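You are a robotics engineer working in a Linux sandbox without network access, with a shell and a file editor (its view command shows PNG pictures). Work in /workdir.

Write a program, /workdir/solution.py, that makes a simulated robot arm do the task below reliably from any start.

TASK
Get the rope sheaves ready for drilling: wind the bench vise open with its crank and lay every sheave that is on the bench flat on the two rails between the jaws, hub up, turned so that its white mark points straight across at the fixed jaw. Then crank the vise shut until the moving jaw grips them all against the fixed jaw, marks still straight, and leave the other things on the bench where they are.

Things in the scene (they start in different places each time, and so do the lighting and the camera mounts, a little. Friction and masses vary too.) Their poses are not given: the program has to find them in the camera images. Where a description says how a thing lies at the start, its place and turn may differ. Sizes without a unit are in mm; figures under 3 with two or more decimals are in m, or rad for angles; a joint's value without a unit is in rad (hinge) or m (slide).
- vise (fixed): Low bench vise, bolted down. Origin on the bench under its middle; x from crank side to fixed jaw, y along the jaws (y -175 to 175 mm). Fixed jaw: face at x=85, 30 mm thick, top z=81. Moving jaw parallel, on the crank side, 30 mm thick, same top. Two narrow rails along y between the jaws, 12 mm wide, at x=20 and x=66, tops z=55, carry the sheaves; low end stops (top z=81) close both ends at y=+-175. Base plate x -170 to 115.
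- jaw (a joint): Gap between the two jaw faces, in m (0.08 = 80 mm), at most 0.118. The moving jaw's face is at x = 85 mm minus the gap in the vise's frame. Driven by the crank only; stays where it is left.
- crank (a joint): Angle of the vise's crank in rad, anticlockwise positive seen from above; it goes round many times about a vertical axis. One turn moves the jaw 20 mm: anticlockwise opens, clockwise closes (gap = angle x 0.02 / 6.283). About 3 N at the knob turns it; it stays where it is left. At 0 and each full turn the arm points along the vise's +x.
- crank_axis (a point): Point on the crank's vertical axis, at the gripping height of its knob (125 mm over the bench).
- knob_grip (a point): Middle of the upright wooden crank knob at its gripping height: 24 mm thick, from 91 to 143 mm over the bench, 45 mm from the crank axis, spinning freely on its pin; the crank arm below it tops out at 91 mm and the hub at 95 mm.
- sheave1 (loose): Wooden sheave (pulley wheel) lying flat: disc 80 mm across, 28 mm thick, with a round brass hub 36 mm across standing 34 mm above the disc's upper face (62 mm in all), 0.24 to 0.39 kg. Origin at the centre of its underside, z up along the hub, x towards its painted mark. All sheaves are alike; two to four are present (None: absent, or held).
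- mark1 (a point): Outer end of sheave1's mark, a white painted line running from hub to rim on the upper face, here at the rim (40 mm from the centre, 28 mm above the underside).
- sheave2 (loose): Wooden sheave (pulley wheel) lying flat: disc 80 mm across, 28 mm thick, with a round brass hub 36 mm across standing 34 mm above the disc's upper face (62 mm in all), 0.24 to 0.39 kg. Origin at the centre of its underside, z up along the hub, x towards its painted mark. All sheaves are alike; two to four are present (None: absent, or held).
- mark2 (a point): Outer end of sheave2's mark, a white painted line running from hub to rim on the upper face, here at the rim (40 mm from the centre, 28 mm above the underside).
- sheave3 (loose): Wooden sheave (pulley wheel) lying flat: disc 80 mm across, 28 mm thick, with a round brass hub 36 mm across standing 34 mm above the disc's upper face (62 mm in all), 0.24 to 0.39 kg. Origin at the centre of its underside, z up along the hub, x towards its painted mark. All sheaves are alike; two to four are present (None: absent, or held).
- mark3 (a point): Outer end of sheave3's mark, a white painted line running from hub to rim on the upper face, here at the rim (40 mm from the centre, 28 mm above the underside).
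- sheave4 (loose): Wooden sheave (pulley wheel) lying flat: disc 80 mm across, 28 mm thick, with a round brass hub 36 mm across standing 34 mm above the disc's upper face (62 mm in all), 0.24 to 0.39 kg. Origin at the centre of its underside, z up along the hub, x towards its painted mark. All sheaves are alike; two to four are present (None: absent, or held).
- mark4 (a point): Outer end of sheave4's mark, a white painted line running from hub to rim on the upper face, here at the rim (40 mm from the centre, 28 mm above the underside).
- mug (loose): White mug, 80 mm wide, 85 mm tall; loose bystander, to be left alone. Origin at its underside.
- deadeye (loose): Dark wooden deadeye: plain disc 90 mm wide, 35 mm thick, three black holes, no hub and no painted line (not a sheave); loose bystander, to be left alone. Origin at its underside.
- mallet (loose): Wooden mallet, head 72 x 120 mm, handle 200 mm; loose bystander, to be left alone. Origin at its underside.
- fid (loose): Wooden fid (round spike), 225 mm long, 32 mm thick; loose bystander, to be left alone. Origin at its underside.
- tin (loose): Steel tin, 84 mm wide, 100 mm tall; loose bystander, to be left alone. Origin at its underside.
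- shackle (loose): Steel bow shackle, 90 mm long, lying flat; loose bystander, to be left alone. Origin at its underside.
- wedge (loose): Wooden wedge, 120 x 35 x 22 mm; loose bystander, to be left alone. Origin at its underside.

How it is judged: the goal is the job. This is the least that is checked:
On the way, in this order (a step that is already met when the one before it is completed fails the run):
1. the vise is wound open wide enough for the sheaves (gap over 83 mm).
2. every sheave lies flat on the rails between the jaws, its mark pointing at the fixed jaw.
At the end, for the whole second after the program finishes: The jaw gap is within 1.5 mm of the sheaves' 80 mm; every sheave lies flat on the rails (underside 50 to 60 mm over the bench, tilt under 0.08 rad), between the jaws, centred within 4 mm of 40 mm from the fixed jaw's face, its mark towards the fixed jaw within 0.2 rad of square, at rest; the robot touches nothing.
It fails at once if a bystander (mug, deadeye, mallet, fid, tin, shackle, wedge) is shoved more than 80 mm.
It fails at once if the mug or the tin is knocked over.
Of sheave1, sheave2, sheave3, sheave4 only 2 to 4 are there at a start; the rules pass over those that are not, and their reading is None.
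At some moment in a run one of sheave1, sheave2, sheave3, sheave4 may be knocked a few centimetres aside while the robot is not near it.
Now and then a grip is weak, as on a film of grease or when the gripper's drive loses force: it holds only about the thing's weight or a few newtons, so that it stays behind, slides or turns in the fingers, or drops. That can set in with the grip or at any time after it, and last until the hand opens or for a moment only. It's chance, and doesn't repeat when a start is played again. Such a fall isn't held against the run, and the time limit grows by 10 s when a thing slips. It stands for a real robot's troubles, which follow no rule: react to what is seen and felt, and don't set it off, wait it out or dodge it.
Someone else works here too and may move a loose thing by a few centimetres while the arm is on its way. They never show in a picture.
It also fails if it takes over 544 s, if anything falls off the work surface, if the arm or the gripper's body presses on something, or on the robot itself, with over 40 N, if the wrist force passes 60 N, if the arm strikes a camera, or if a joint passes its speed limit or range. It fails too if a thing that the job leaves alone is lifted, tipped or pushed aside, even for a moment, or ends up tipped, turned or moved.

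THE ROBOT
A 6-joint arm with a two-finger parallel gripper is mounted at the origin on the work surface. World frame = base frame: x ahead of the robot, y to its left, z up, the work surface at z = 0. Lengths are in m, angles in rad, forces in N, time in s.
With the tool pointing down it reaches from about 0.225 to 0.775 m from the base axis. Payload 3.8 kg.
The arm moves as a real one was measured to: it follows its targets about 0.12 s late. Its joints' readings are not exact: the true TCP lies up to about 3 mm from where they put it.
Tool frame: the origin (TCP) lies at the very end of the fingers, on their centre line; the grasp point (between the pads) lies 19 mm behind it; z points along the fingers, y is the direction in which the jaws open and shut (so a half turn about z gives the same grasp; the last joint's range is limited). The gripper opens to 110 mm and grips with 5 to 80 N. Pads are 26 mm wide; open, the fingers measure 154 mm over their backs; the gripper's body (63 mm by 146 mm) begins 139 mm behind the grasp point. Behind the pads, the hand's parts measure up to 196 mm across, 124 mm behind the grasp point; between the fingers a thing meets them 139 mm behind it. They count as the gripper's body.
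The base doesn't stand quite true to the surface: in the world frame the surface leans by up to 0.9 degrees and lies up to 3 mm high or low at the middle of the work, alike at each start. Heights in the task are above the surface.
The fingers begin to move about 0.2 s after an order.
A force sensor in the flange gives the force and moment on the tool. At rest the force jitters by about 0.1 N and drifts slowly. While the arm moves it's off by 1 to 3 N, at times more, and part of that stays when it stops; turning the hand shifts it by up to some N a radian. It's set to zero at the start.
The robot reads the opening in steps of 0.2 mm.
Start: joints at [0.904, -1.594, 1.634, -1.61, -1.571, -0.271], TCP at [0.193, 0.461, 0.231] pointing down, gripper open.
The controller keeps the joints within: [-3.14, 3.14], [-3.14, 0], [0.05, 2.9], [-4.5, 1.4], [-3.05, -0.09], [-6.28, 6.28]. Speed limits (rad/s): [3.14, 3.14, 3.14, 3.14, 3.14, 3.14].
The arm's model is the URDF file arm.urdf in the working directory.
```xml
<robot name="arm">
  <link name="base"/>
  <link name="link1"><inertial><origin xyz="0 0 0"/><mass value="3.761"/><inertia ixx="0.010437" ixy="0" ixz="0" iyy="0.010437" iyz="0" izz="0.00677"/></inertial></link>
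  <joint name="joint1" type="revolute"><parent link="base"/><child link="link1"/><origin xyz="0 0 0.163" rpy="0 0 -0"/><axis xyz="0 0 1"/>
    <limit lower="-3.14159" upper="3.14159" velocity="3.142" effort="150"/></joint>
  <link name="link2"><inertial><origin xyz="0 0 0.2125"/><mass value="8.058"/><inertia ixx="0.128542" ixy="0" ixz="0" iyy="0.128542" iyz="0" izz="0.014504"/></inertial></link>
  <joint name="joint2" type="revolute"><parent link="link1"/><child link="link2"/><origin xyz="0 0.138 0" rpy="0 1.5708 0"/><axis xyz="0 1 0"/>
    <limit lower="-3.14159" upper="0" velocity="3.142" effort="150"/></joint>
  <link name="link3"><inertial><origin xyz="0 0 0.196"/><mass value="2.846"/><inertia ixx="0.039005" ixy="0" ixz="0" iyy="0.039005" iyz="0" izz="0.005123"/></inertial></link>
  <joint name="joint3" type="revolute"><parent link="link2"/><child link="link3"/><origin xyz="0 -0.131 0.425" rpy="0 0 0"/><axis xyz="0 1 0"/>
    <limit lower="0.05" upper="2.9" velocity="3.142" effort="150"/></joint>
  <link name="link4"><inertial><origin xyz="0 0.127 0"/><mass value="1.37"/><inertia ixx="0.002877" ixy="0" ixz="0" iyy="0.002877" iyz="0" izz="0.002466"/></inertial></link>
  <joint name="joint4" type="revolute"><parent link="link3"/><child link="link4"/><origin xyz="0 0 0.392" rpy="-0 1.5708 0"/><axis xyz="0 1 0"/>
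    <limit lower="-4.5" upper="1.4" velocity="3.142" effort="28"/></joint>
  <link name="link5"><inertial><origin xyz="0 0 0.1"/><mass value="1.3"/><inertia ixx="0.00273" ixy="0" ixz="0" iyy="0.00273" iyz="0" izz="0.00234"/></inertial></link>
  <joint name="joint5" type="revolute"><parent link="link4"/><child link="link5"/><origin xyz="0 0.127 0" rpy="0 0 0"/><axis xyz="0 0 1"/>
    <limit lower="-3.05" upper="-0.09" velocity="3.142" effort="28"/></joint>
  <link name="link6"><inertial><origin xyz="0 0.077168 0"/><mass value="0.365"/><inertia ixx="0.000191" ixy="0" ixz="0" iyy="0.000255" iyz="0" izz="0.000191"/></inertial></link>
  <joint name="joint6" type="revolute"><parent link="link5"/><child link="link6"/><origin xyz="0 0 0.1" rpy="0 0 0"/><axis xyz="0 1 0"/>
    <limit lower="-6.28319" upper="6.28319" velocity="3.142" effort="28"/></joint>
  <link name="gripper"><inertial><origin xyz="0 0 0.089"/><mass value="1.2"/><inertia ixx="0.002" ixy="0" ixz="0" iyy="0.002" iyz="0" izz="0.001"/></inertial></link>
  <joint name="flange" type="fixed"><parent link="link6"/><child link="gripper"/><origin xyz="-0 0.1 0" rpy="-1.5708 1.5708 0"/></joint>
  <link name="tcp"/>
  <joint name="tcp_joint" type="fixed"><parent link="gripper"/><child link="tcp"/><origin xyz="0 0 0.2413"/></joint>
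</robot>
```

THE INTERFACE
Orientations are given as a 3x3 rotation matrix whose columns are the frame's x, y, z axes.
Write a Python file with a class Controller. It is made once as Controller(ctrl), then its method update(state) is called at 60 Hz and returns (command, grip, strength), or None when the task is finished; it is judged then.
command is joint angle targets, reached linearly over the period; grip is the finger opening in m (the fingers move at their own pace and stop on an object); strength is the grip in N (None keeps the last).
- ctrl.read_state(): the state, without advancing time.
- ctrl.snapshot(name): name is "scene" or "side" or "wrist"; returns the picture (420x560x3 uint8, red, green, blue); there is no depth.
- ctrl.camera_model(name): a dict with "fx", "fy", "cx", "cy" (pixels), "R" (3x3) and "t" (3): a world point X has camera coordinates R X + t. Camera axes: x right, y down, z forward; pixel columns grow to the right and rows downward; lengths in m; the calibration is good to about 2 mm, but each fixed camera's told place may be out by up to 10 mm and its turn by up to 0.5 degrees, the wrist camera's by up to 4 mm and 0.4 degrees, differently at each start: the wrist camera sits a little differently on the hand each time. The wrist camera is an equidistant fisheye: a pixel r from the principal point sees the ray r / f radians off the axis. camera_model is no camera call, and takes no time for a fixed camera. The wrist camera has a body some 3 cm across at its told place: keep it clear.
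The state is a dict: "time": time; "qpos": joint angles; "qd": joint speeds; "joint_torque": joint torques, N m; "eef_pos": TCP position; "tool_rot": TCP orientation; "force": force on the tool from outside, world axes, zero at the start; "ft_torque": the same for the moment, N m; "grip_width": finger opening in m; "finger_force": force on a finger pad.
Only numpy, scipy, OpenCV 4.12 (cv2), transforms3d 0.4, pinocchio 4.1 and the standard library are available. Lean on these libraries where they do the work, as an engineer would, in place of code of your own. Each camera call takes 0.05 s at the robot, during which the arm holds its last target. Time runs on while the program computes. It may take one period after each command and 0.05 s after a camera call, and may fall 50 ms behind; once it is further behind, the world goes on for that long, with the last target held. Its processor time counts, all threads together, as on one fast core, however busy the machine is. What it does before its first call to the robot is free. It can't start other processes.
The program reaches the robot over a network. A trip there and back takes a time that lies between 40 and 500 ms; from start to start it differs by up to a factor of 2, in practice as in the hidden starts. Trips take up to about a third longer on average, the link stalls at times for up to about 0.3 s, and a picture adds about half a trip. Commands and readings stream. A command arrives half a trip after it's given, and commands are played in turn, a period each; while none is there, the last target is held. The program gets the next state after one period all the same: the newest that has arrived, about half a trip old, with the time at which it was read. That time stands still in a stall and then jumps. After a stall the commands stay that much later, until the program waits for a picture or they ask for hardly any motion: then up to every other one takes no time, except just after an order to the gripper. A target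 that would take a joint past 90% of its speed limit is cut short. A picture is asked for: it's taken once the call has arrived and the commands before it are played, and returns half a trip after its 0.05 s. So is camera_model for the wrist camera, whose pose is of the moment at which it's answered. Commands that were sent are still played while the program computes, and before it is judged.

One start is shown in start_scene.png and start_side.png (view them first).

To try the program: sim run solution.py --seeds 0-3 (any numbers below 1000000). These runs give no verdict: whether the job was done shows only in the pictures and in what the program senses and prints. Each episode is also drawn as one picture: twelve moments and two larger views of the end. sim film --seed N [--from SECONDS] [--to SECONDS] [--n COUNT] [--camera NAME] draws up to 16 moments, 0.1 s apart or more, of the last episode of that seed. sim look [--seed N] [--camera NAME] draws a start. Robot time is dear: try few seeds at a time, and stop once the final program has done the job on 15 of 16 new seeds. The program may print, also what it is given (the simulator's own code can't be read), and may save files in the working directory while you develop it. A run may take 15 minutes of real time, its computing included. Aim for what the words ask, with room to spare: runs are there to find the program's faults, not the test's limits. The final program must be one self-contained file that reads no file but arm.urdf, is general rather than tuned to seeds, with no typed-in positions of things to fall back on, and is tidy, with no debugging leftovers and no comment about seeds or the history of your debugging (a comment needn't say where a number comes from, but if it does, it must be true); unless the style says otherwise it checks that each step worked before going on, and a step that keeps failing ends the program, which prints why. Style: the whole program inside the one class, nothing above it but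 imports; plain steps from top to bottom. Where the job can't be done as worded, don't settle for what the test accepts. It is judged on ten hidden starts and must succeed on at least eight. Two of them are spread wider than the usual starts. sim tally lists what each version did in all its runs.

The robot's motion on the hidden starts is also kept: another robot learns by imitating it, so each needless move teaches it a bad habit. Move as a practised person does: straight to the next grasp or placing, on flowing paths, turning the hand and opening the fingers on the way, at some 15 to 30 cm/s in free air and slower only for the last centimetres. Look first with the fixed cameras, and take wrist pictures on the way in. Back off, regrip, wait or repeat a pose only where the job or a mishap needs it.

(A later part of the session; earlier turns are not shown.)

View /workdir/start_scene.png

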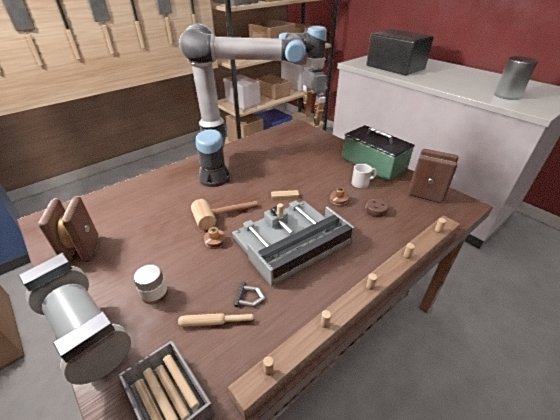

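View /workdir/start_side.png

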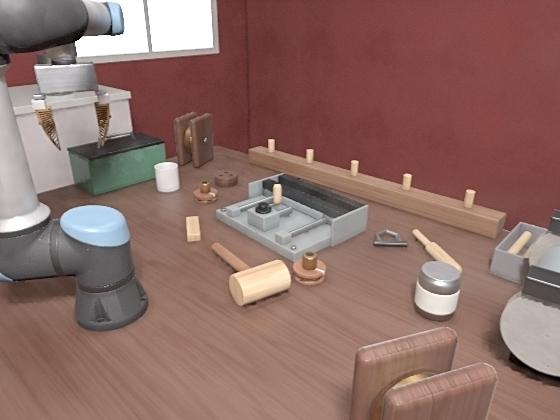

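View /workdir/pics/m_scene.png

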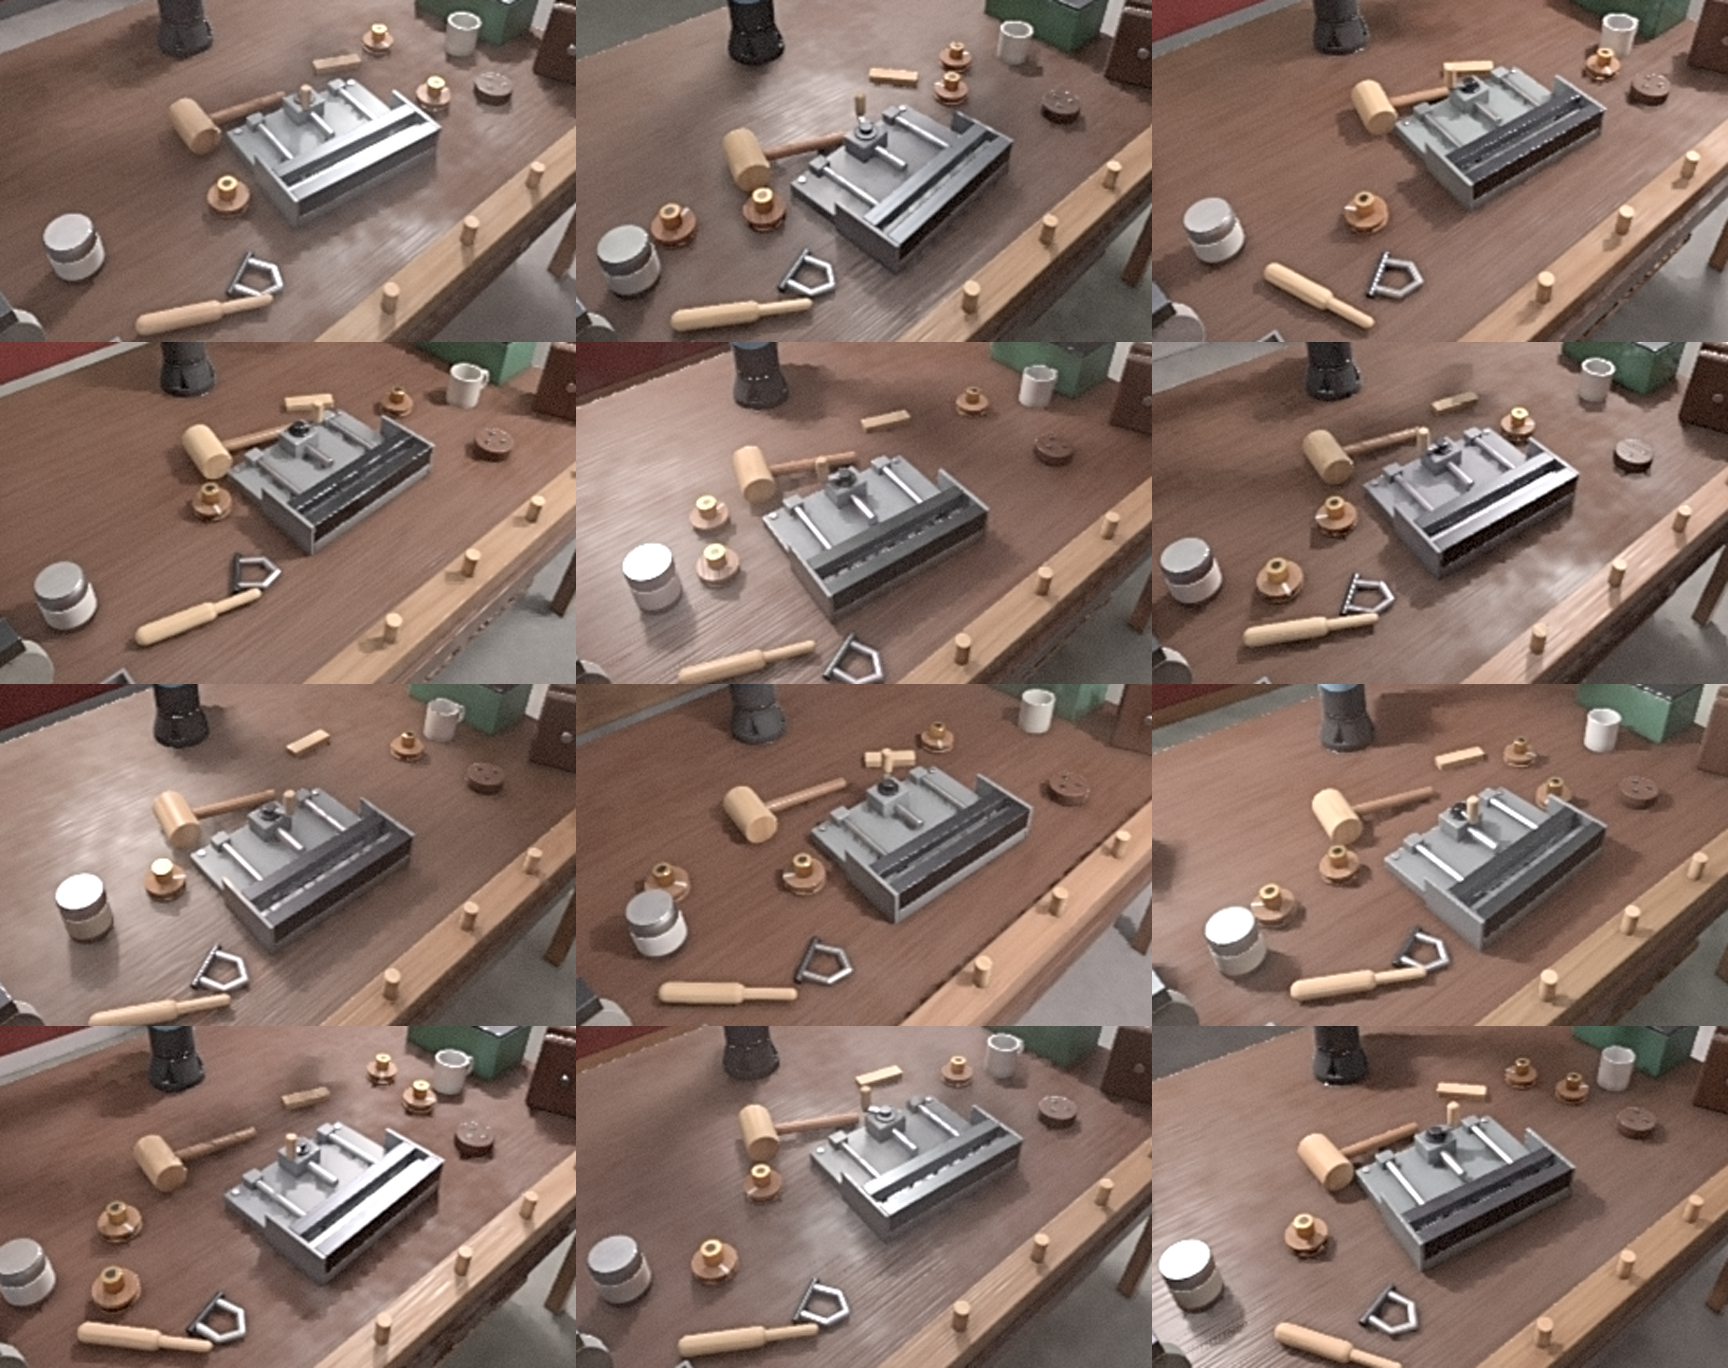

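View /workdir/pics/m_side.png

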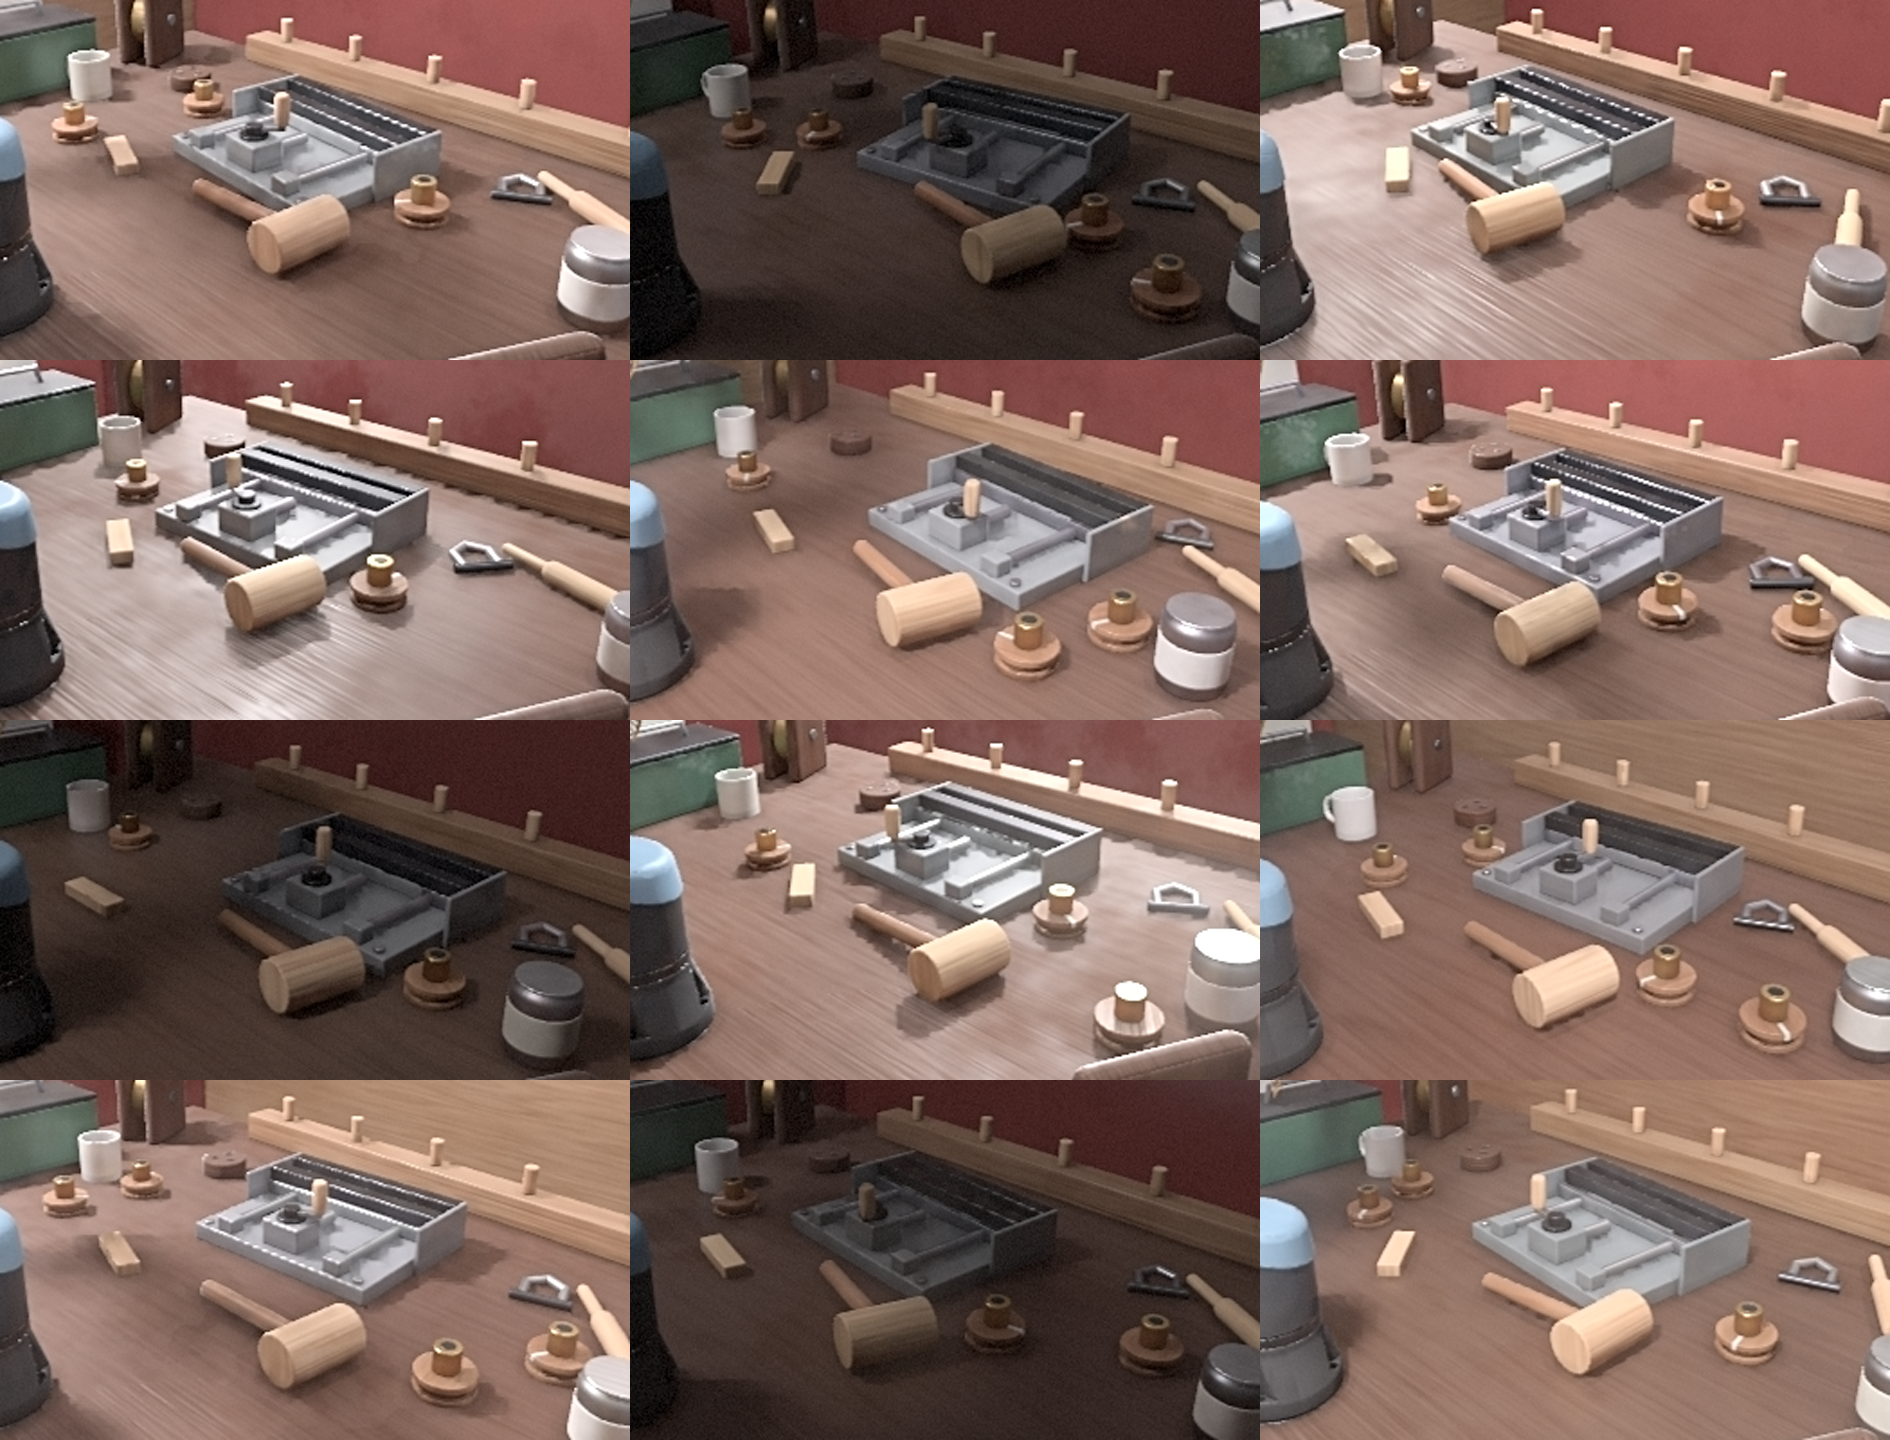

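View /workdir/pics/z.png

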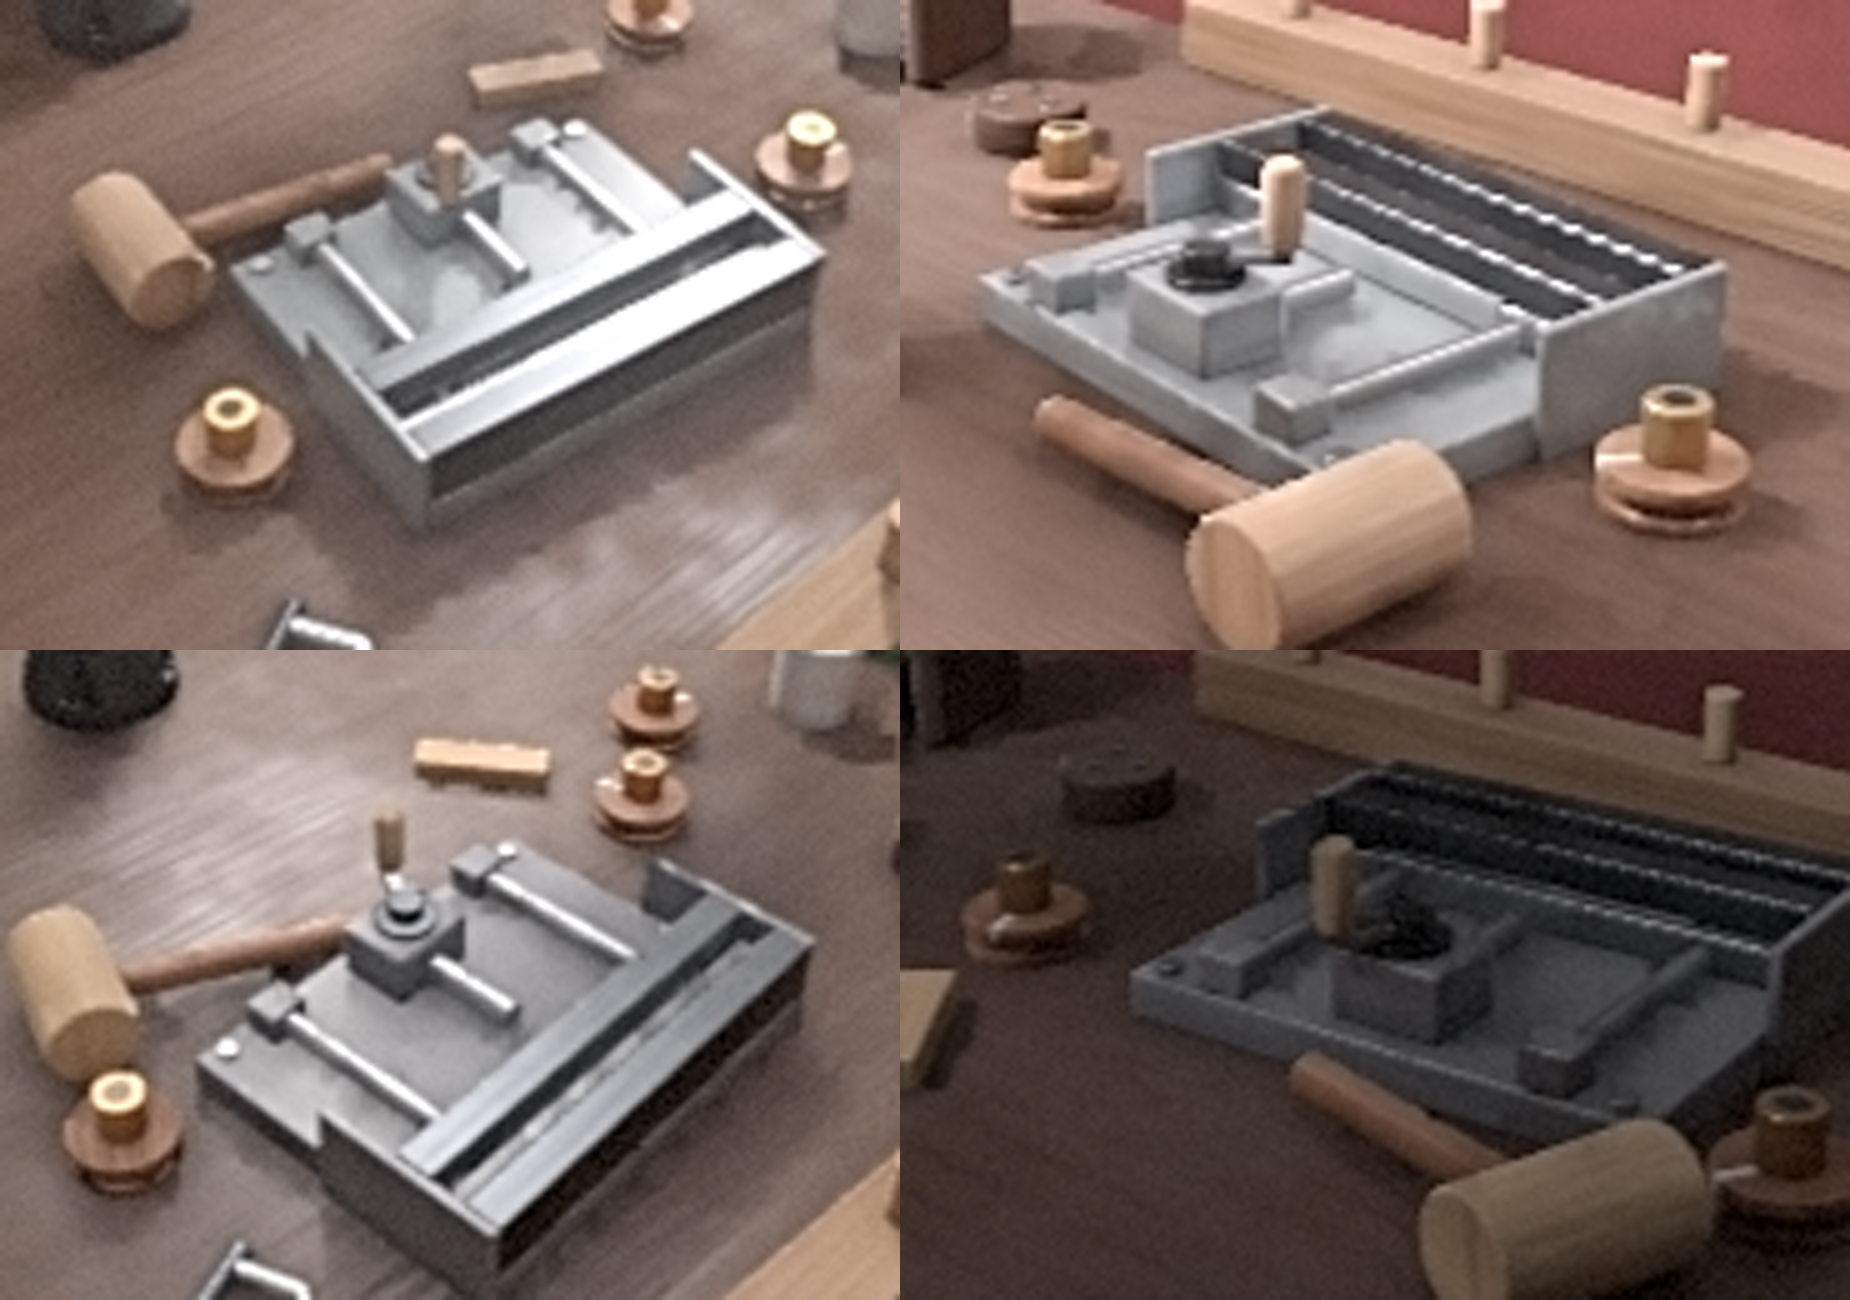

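```bash
cd /workdir; cat > dev/rect.py <<'E'
import pickle,cv2,numpy as np
D=[pickle.load(open(f'data/start{k}.pkl','rb')) for k in range(12)]
def rect(im,c,z):
    X,Y=np.meshgrid(np.arange(0.9,0.0,-0.002),np.arange(0.7,-0.7,-0.002),indexing='ij')
    P=np.stack([X,Y,X*0+z],-1)@c['R'].T+c['t']
    o=cv2.remap(im[:,:,::-1].copy(),(c['fx']*P[...,0]/P[...,2]+c['cx']).astype('f4'),(c['fy']*P[...,1]/P[...,2]+c['cy']).astype('f4'),cv2.INTER_CUBIC)
    o[::50]//=2;o[:,::50]//=2
    return o
cv2.imwrite('pics/z.png',np.vstack([np.hstack([rect(*D[k][n],0.028) for n in('scene','side')]) for k in (1,8,9)]))
cv2.imwrite('pics/z2.png',np.vstack([np.hstack([cv2.resize(D[k+j]['wrist'][0][200:280,150:390,::-1],None,fx=2.5,fy=2.5,interpolation=cv2.INTER_CUBIC) for j in range(3)]) for k in (0,3,6,9)]))
d=D[0];c=d['wrist'][1];R=d['state']['tool_rot'];print(c['R']@R, R.T@(-c['R'].T@c['t']-d['state']['eef_pos']))
print([(d['wrist'][1]['cx'],d['scene'][1]['cx'],d['state']['grip_width']) for d in D])
E
python3 dev/rect.py
```

View /workdir/pics/z.png

View /workdir/pics/z2.png

```text
[[ 9.29063901e-04 -9.99998313e-01 -1.58459913e-03]
 [ 9.79958784e-01  1.22609313e-03 -1.99196583e-01]
 [ 1.99198190e-01 -1.36777548e-03  9.79958270e-01]] [-0.06508166 -0.0081851  -0.22020268]
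[(280.7068328232293, 274.8028771267073, 0.11044000000000001), (280.7068328232293, 274.8028771267073, 0.11044000000000001), (280.7068328232293, 274.8028771267073, 0.11044000000000001), (280.7068328232293, 274.8028771267073, 0.11044000000000001), (280.7068328232293, 274.8028771267073, 0.11044000000000001), (280.7068328232293, 274.8028771267073, 0.11044000000000001), (280.7068328232293, 274.8028771267073, 0.11044000000000001), (280.7068328232293, 274.8028771267073, 0.11044000000000001), (280.7068328232293, 274.8028771267073, 0.11044000000000001), (280.7068328232293, 274.8028771267073, 0.11044000000000001), (280.7068328232293, 274.8028771267073, 0.11044000000000001), (280.7068328232293, 274.8028771267073, 0.11044000000000001)]
```

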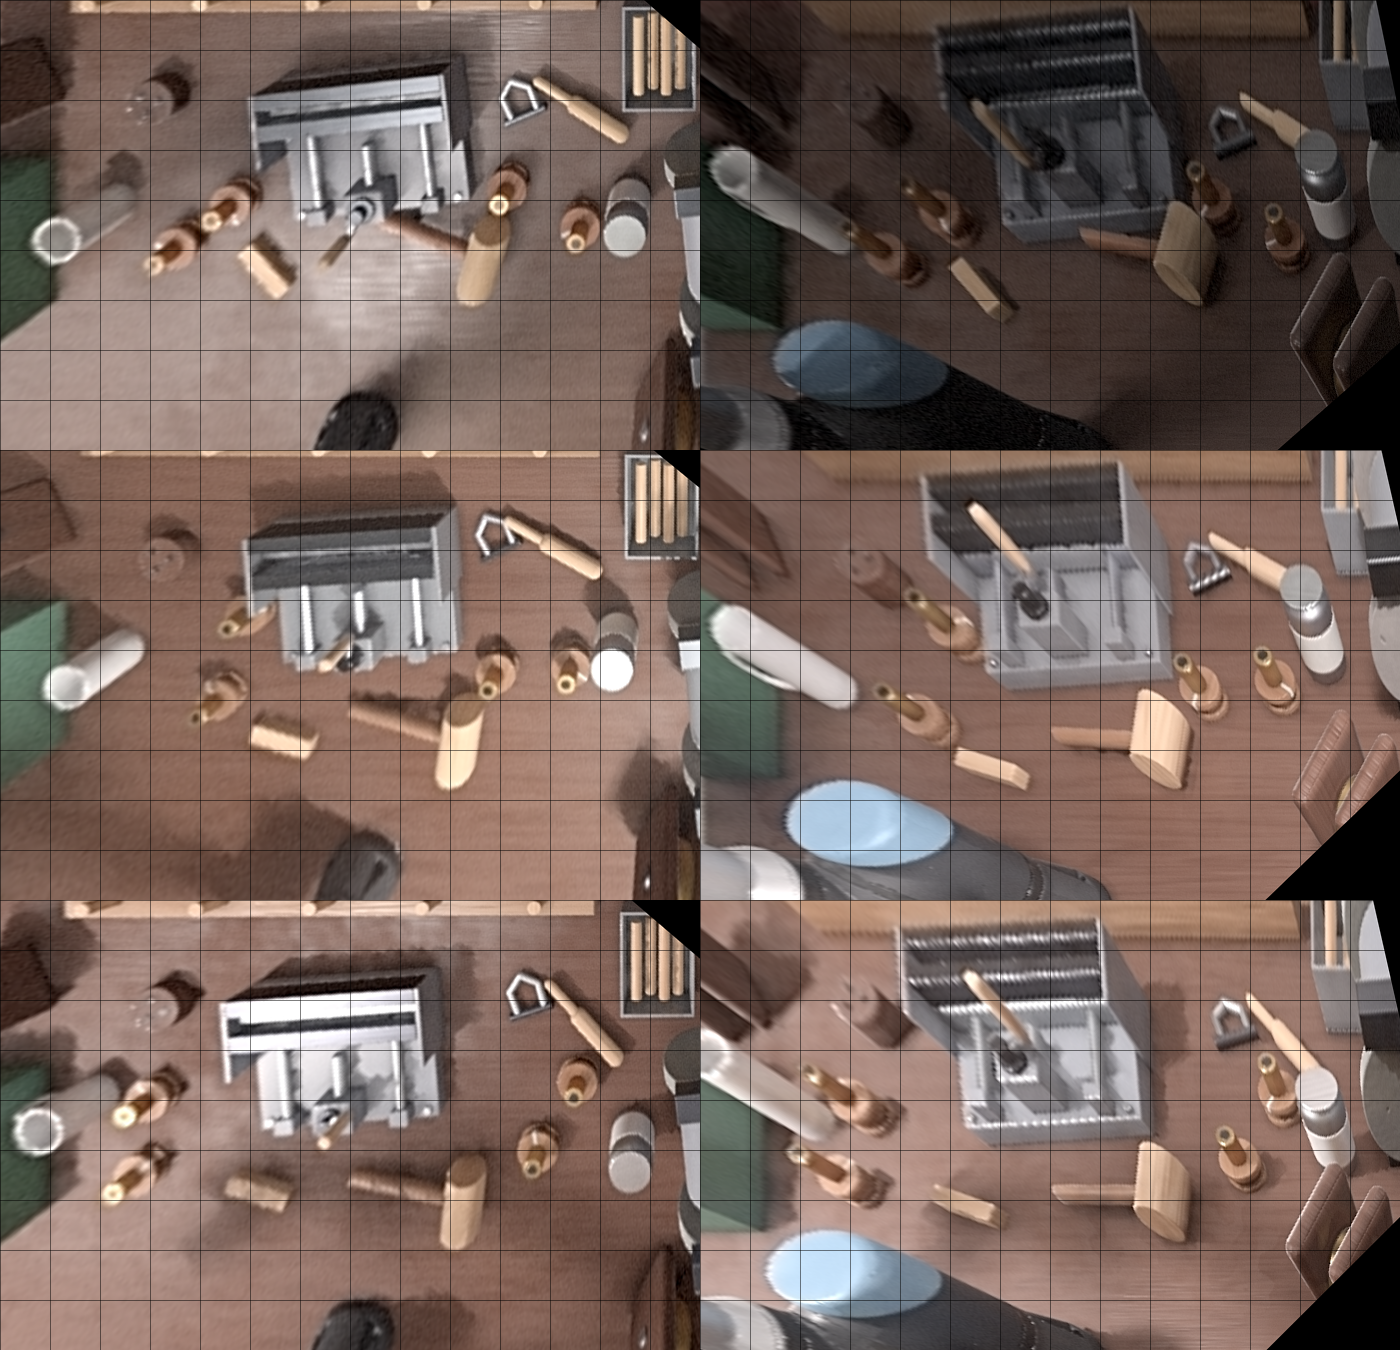

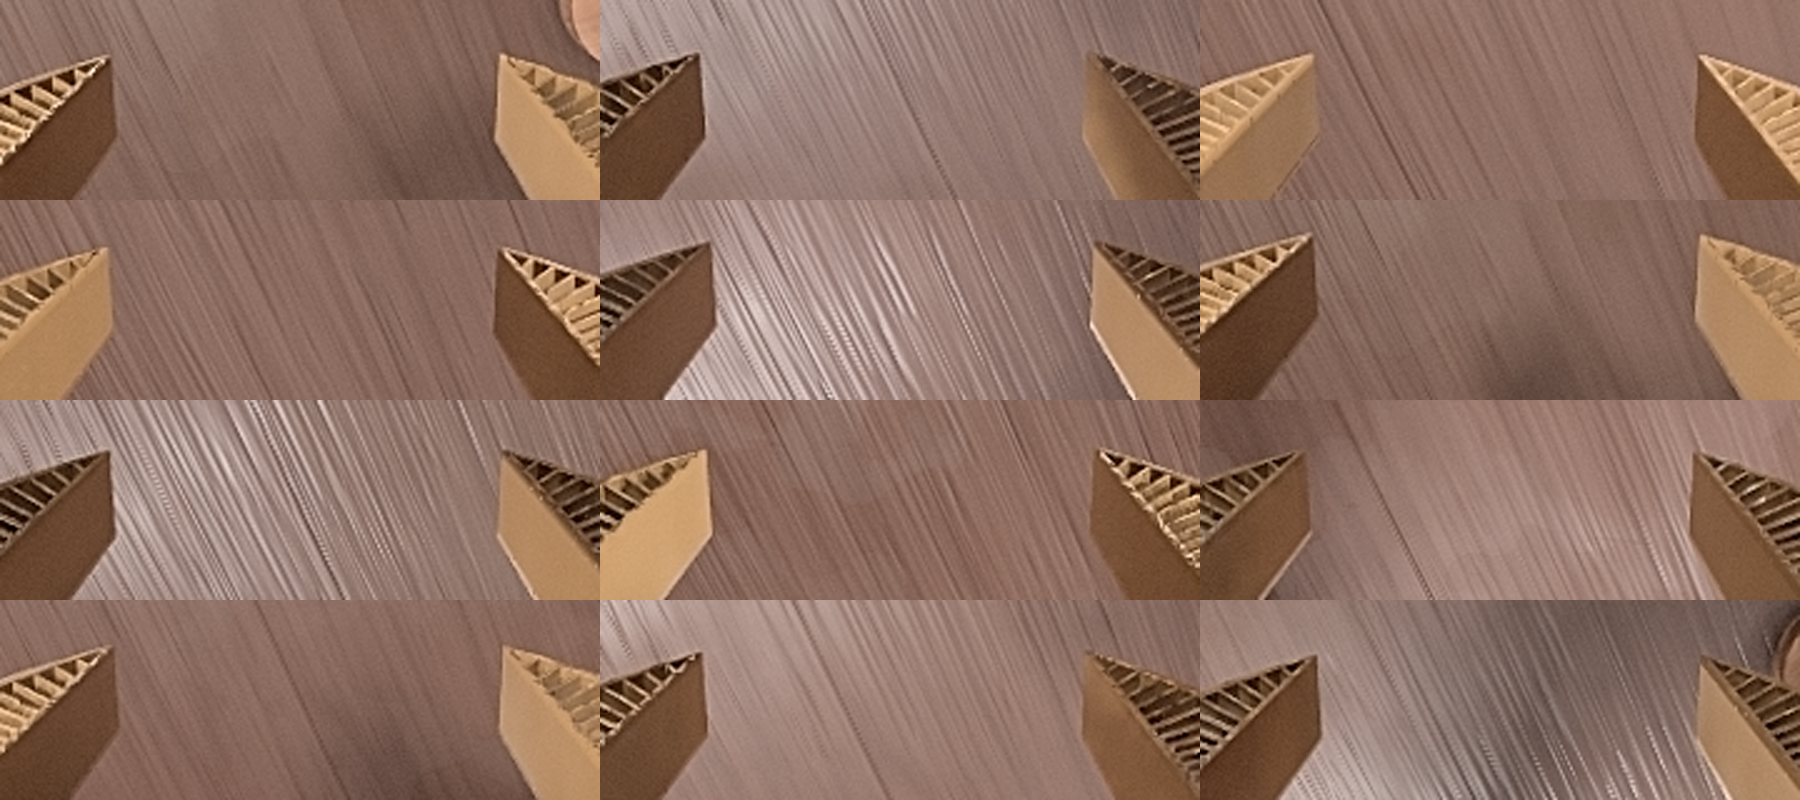

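```bash
cd /workdir; cat > dev/probe2.py <<'E'
import numpy as np, cv2, pickle, time, os, pinocchio as pin
class Controller:
    def __init__(s, ctrl):
        s.c=ctrl; s.m=pin.buildModelFromUrdf('arm.urdf'); s.d=s.m.createData(); s.f=s.m.getFrameId('tcp'); s.g=s.run()
    def ik(s,p,yaw,q):
        R=np.array([[np.cos(yaw),np.sin(yaw),0],[np.sin(yaw),-np.cos(yaw),0],[0,0,-1]]); q=q.copy()
        for i in range(50):
            J=pin.computeFrameJacobian(s.m,s.d,q,s.f,pin.LOCAL_WORLD_ALIGNED); pin.framesForwardKinematics(s.m,s.d,q); T=s.d.oMf[s.f]
            q+=0.5*np.linalg.solve(J,np.r_[p-T.translation,pin.log3(R@T.rotation.T)])
        return q
    def update(s, st):
        s.st=st
        return next(s.g,None)
    def run(s):
        q=s.st['qpos'].copy(); out=[]
        for p,g in (((0.42,0.33,0.15),0.07),((0.54,-0.02,0.22),0.11),((0.45,-0.38,0.15),0.06)):
            q1=s.ik(np.array(p),np.pi,q)
            for u in np.linspace(0,1,100):
                yield q+(q1-q)*u**3*(10-15*u+6*u*u),g,20
            q=q1
            for i in range(10): yield q,g,20
            im=s.c.snapshot('wrist'); st=s.c.read_state(); c=s.c.camera_model('wrist')
            out.append((im,c,st))
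            print(np.round(st['eef_pos']-p,4),st['grip_width'],st['force'].round(1))
        k=len([f for f in os.listdir('/workdir/data') if f.startswith('wr')])
        pickle.dump(out,open(f'/workdir/data/wr{k}.pkl','wb'))
E
for i in 0 1 2 3 4 5 6 7; do sim run dev/probe2.py --seeds $i ; done
python3 -c "
import pickle,cv2,numpy as np
W=[pickle.load(open(f'data/wr{k}.pkl','rb')) for k in range(8)]
cv2.imwrite('pics/z.png',np.vstack([np.hstack([x[0][:350,:,::-1] for x in w]) for w in W[:4]]))
cv2.imwrite('pics/z2.png',np.vstack([np.hstack([x[0][:350,:,::-1] for x in w]) for w in W[4:]]))"
```

View /workdir/pics/z.png

View /workdir/pics/z2.png

```text
seed 0: ran (9.29 s)
  peaks (forces smoothed over 0.04 s; joint_speed as a share of its limit): {'wrist_N': 1.45, 'joint_speed': 0.25}
  printed:
    [ 0. -0.  0.] 0.06996000000000001 [ 6.6 -6.3 -0.5]
    [-0.  0.  0.] 0.11 [ 6.7 -6.1  0. ]
    [ 0. -0.  0.] 0.06006 [ 7.2 -6.4 -0.2]
seed 0 drawn, picture: /workdir/pics/film_13_0.png
1 run
seed 1: ran (10.43 s)
  peaks (forces smoothed over 0.04 s; joint_speed as a share of its limit): {'wrist_N': 1.43, 'joint_speed': 0.25}
  printed:
    [ 0. -0. -0.] 0.06996000000000001 [-6.3 -0.1 -0. ]
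    [ 0. -0.  0.] 0.11 [-6.3  0.1 -0.1]
    [ 0.  0. -0.] 0.06006 [-6.   0.2  0.1]
seed 1 drawn, picture: /workdir/pics/film_14_1.png
1 run
seed 2: ran (10.23 s)
  peaks (forces smoothed over 0.04 s; joint_speed as a share of its limit): {'wrist_N': 1.93, 'joint_speed': 0.25}
  printed:
    [-0. -0. -0.] 0.06996000000000001 [-2.2 -1.3  0.1]
    [-0.  0.  0.] 0.11 [-1.9 -0.9 -0.2]
    [-0.      0.     -0.0001] 0.06006 [-1.7 -1.4  0.1]
seed 2 drawn, picture: /workdir/pics/film_15_2.png
1 run
seed 3: ran (10.21 s)
  peaks (forces smoothed over 0.04 s; joint_speed as a share of its limit): {'wrist_N': 2.03, 'joint_speed': 0.25}; upsets: ['sheave1 was moved 25 mm at 6.6 s']
  printed:
    [-0. -0. -0.] 0.06996000000000001 [ 0.3 -1.9 -0.6]
    [-0.  0. -0.] 0.11 [ 0.4 -1.6 -0.6]
    [ 0.  0. -0.] 0.06006 [ 0.6 -1.7 -0.5]
seed 3 drawn, picture: /workdir/pics/film_16_3.png
1 run
seed 4: ran (10.16 s)
  peaks (forces smoothed over 0.04 s; joint_speed as a share of its limit): {'wrist_N': 4.34, 'joint_speed': 0.25}
  printed:
    [0. 0. 0.] 0.06996000000000001 [ 0.2  5.4 -0.1]
    [ 0. -0.  0.] 0.11 [ 0.3  5.1 -0.3]
    [ 0.  0. -0.] 0.06006 [ 0.5  5.3 -0.1]
seed 4 drawn, picture: /workdir/pics/film_17_4.png
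1 run
seed 5: ran (10.15 s)
  peaks (forces smoothed over 0.04 s; joint_speed as a share of its limit): {'wrist_N': 3.21, 'joint_speed': 0.24}
  printed:
    [-0. -0. -0.] 0.06996000000000001 [ 3.7 -0.7 -0.1]
    [ 0. -0.  0.] 0.11 [ 3.9 -0.8 -0.1]
    [ 0. -0.  0.] 0.06006 [ 3.9 -0.9 -0.1]
seed 5 drawn, picture: /workdir/pics/film_18_5.png
1 run
seed 6: ran (10.67 s)
  peaks (forces smoothed over 0.04 s; joint_speed as a share of its limit): {'wrist_N': 3.21, 'joint_speed': 0.25}
  printed:
    [-0. -0. -0.] 0.06996000000000001 [ 2.5 -4.1 -0.1]
    [-0. -0.  0.] 0.11 [ 2.9 -4.4  0.1]
    [ 0. -0. -0.] 0.06006 [ 3.1 -4.   0.1]
seed 6 drawn, picture: /workdir/pics/film_19_6.png
1 run
seed 7: ran (9.56 s)
  peaks (forces smoothed over 0.04 s; joint_speed as a share of its limit): {'wrist_N': 1.83, 'joint_speed': 0.25}
  printed:
    [-0.  0.  0.] 0.06996000000000001 [-0.7 -3.  -0.1]
    [ 0.  0. -0.] 0.11 [-0.4 -3.1  0.4]
    [0. 0. 0.] 0.06006 [-0.1 -2.9  0.2]
seed 7 drawn, picture: /workdir/pics/film_20_7.png
1 run
```

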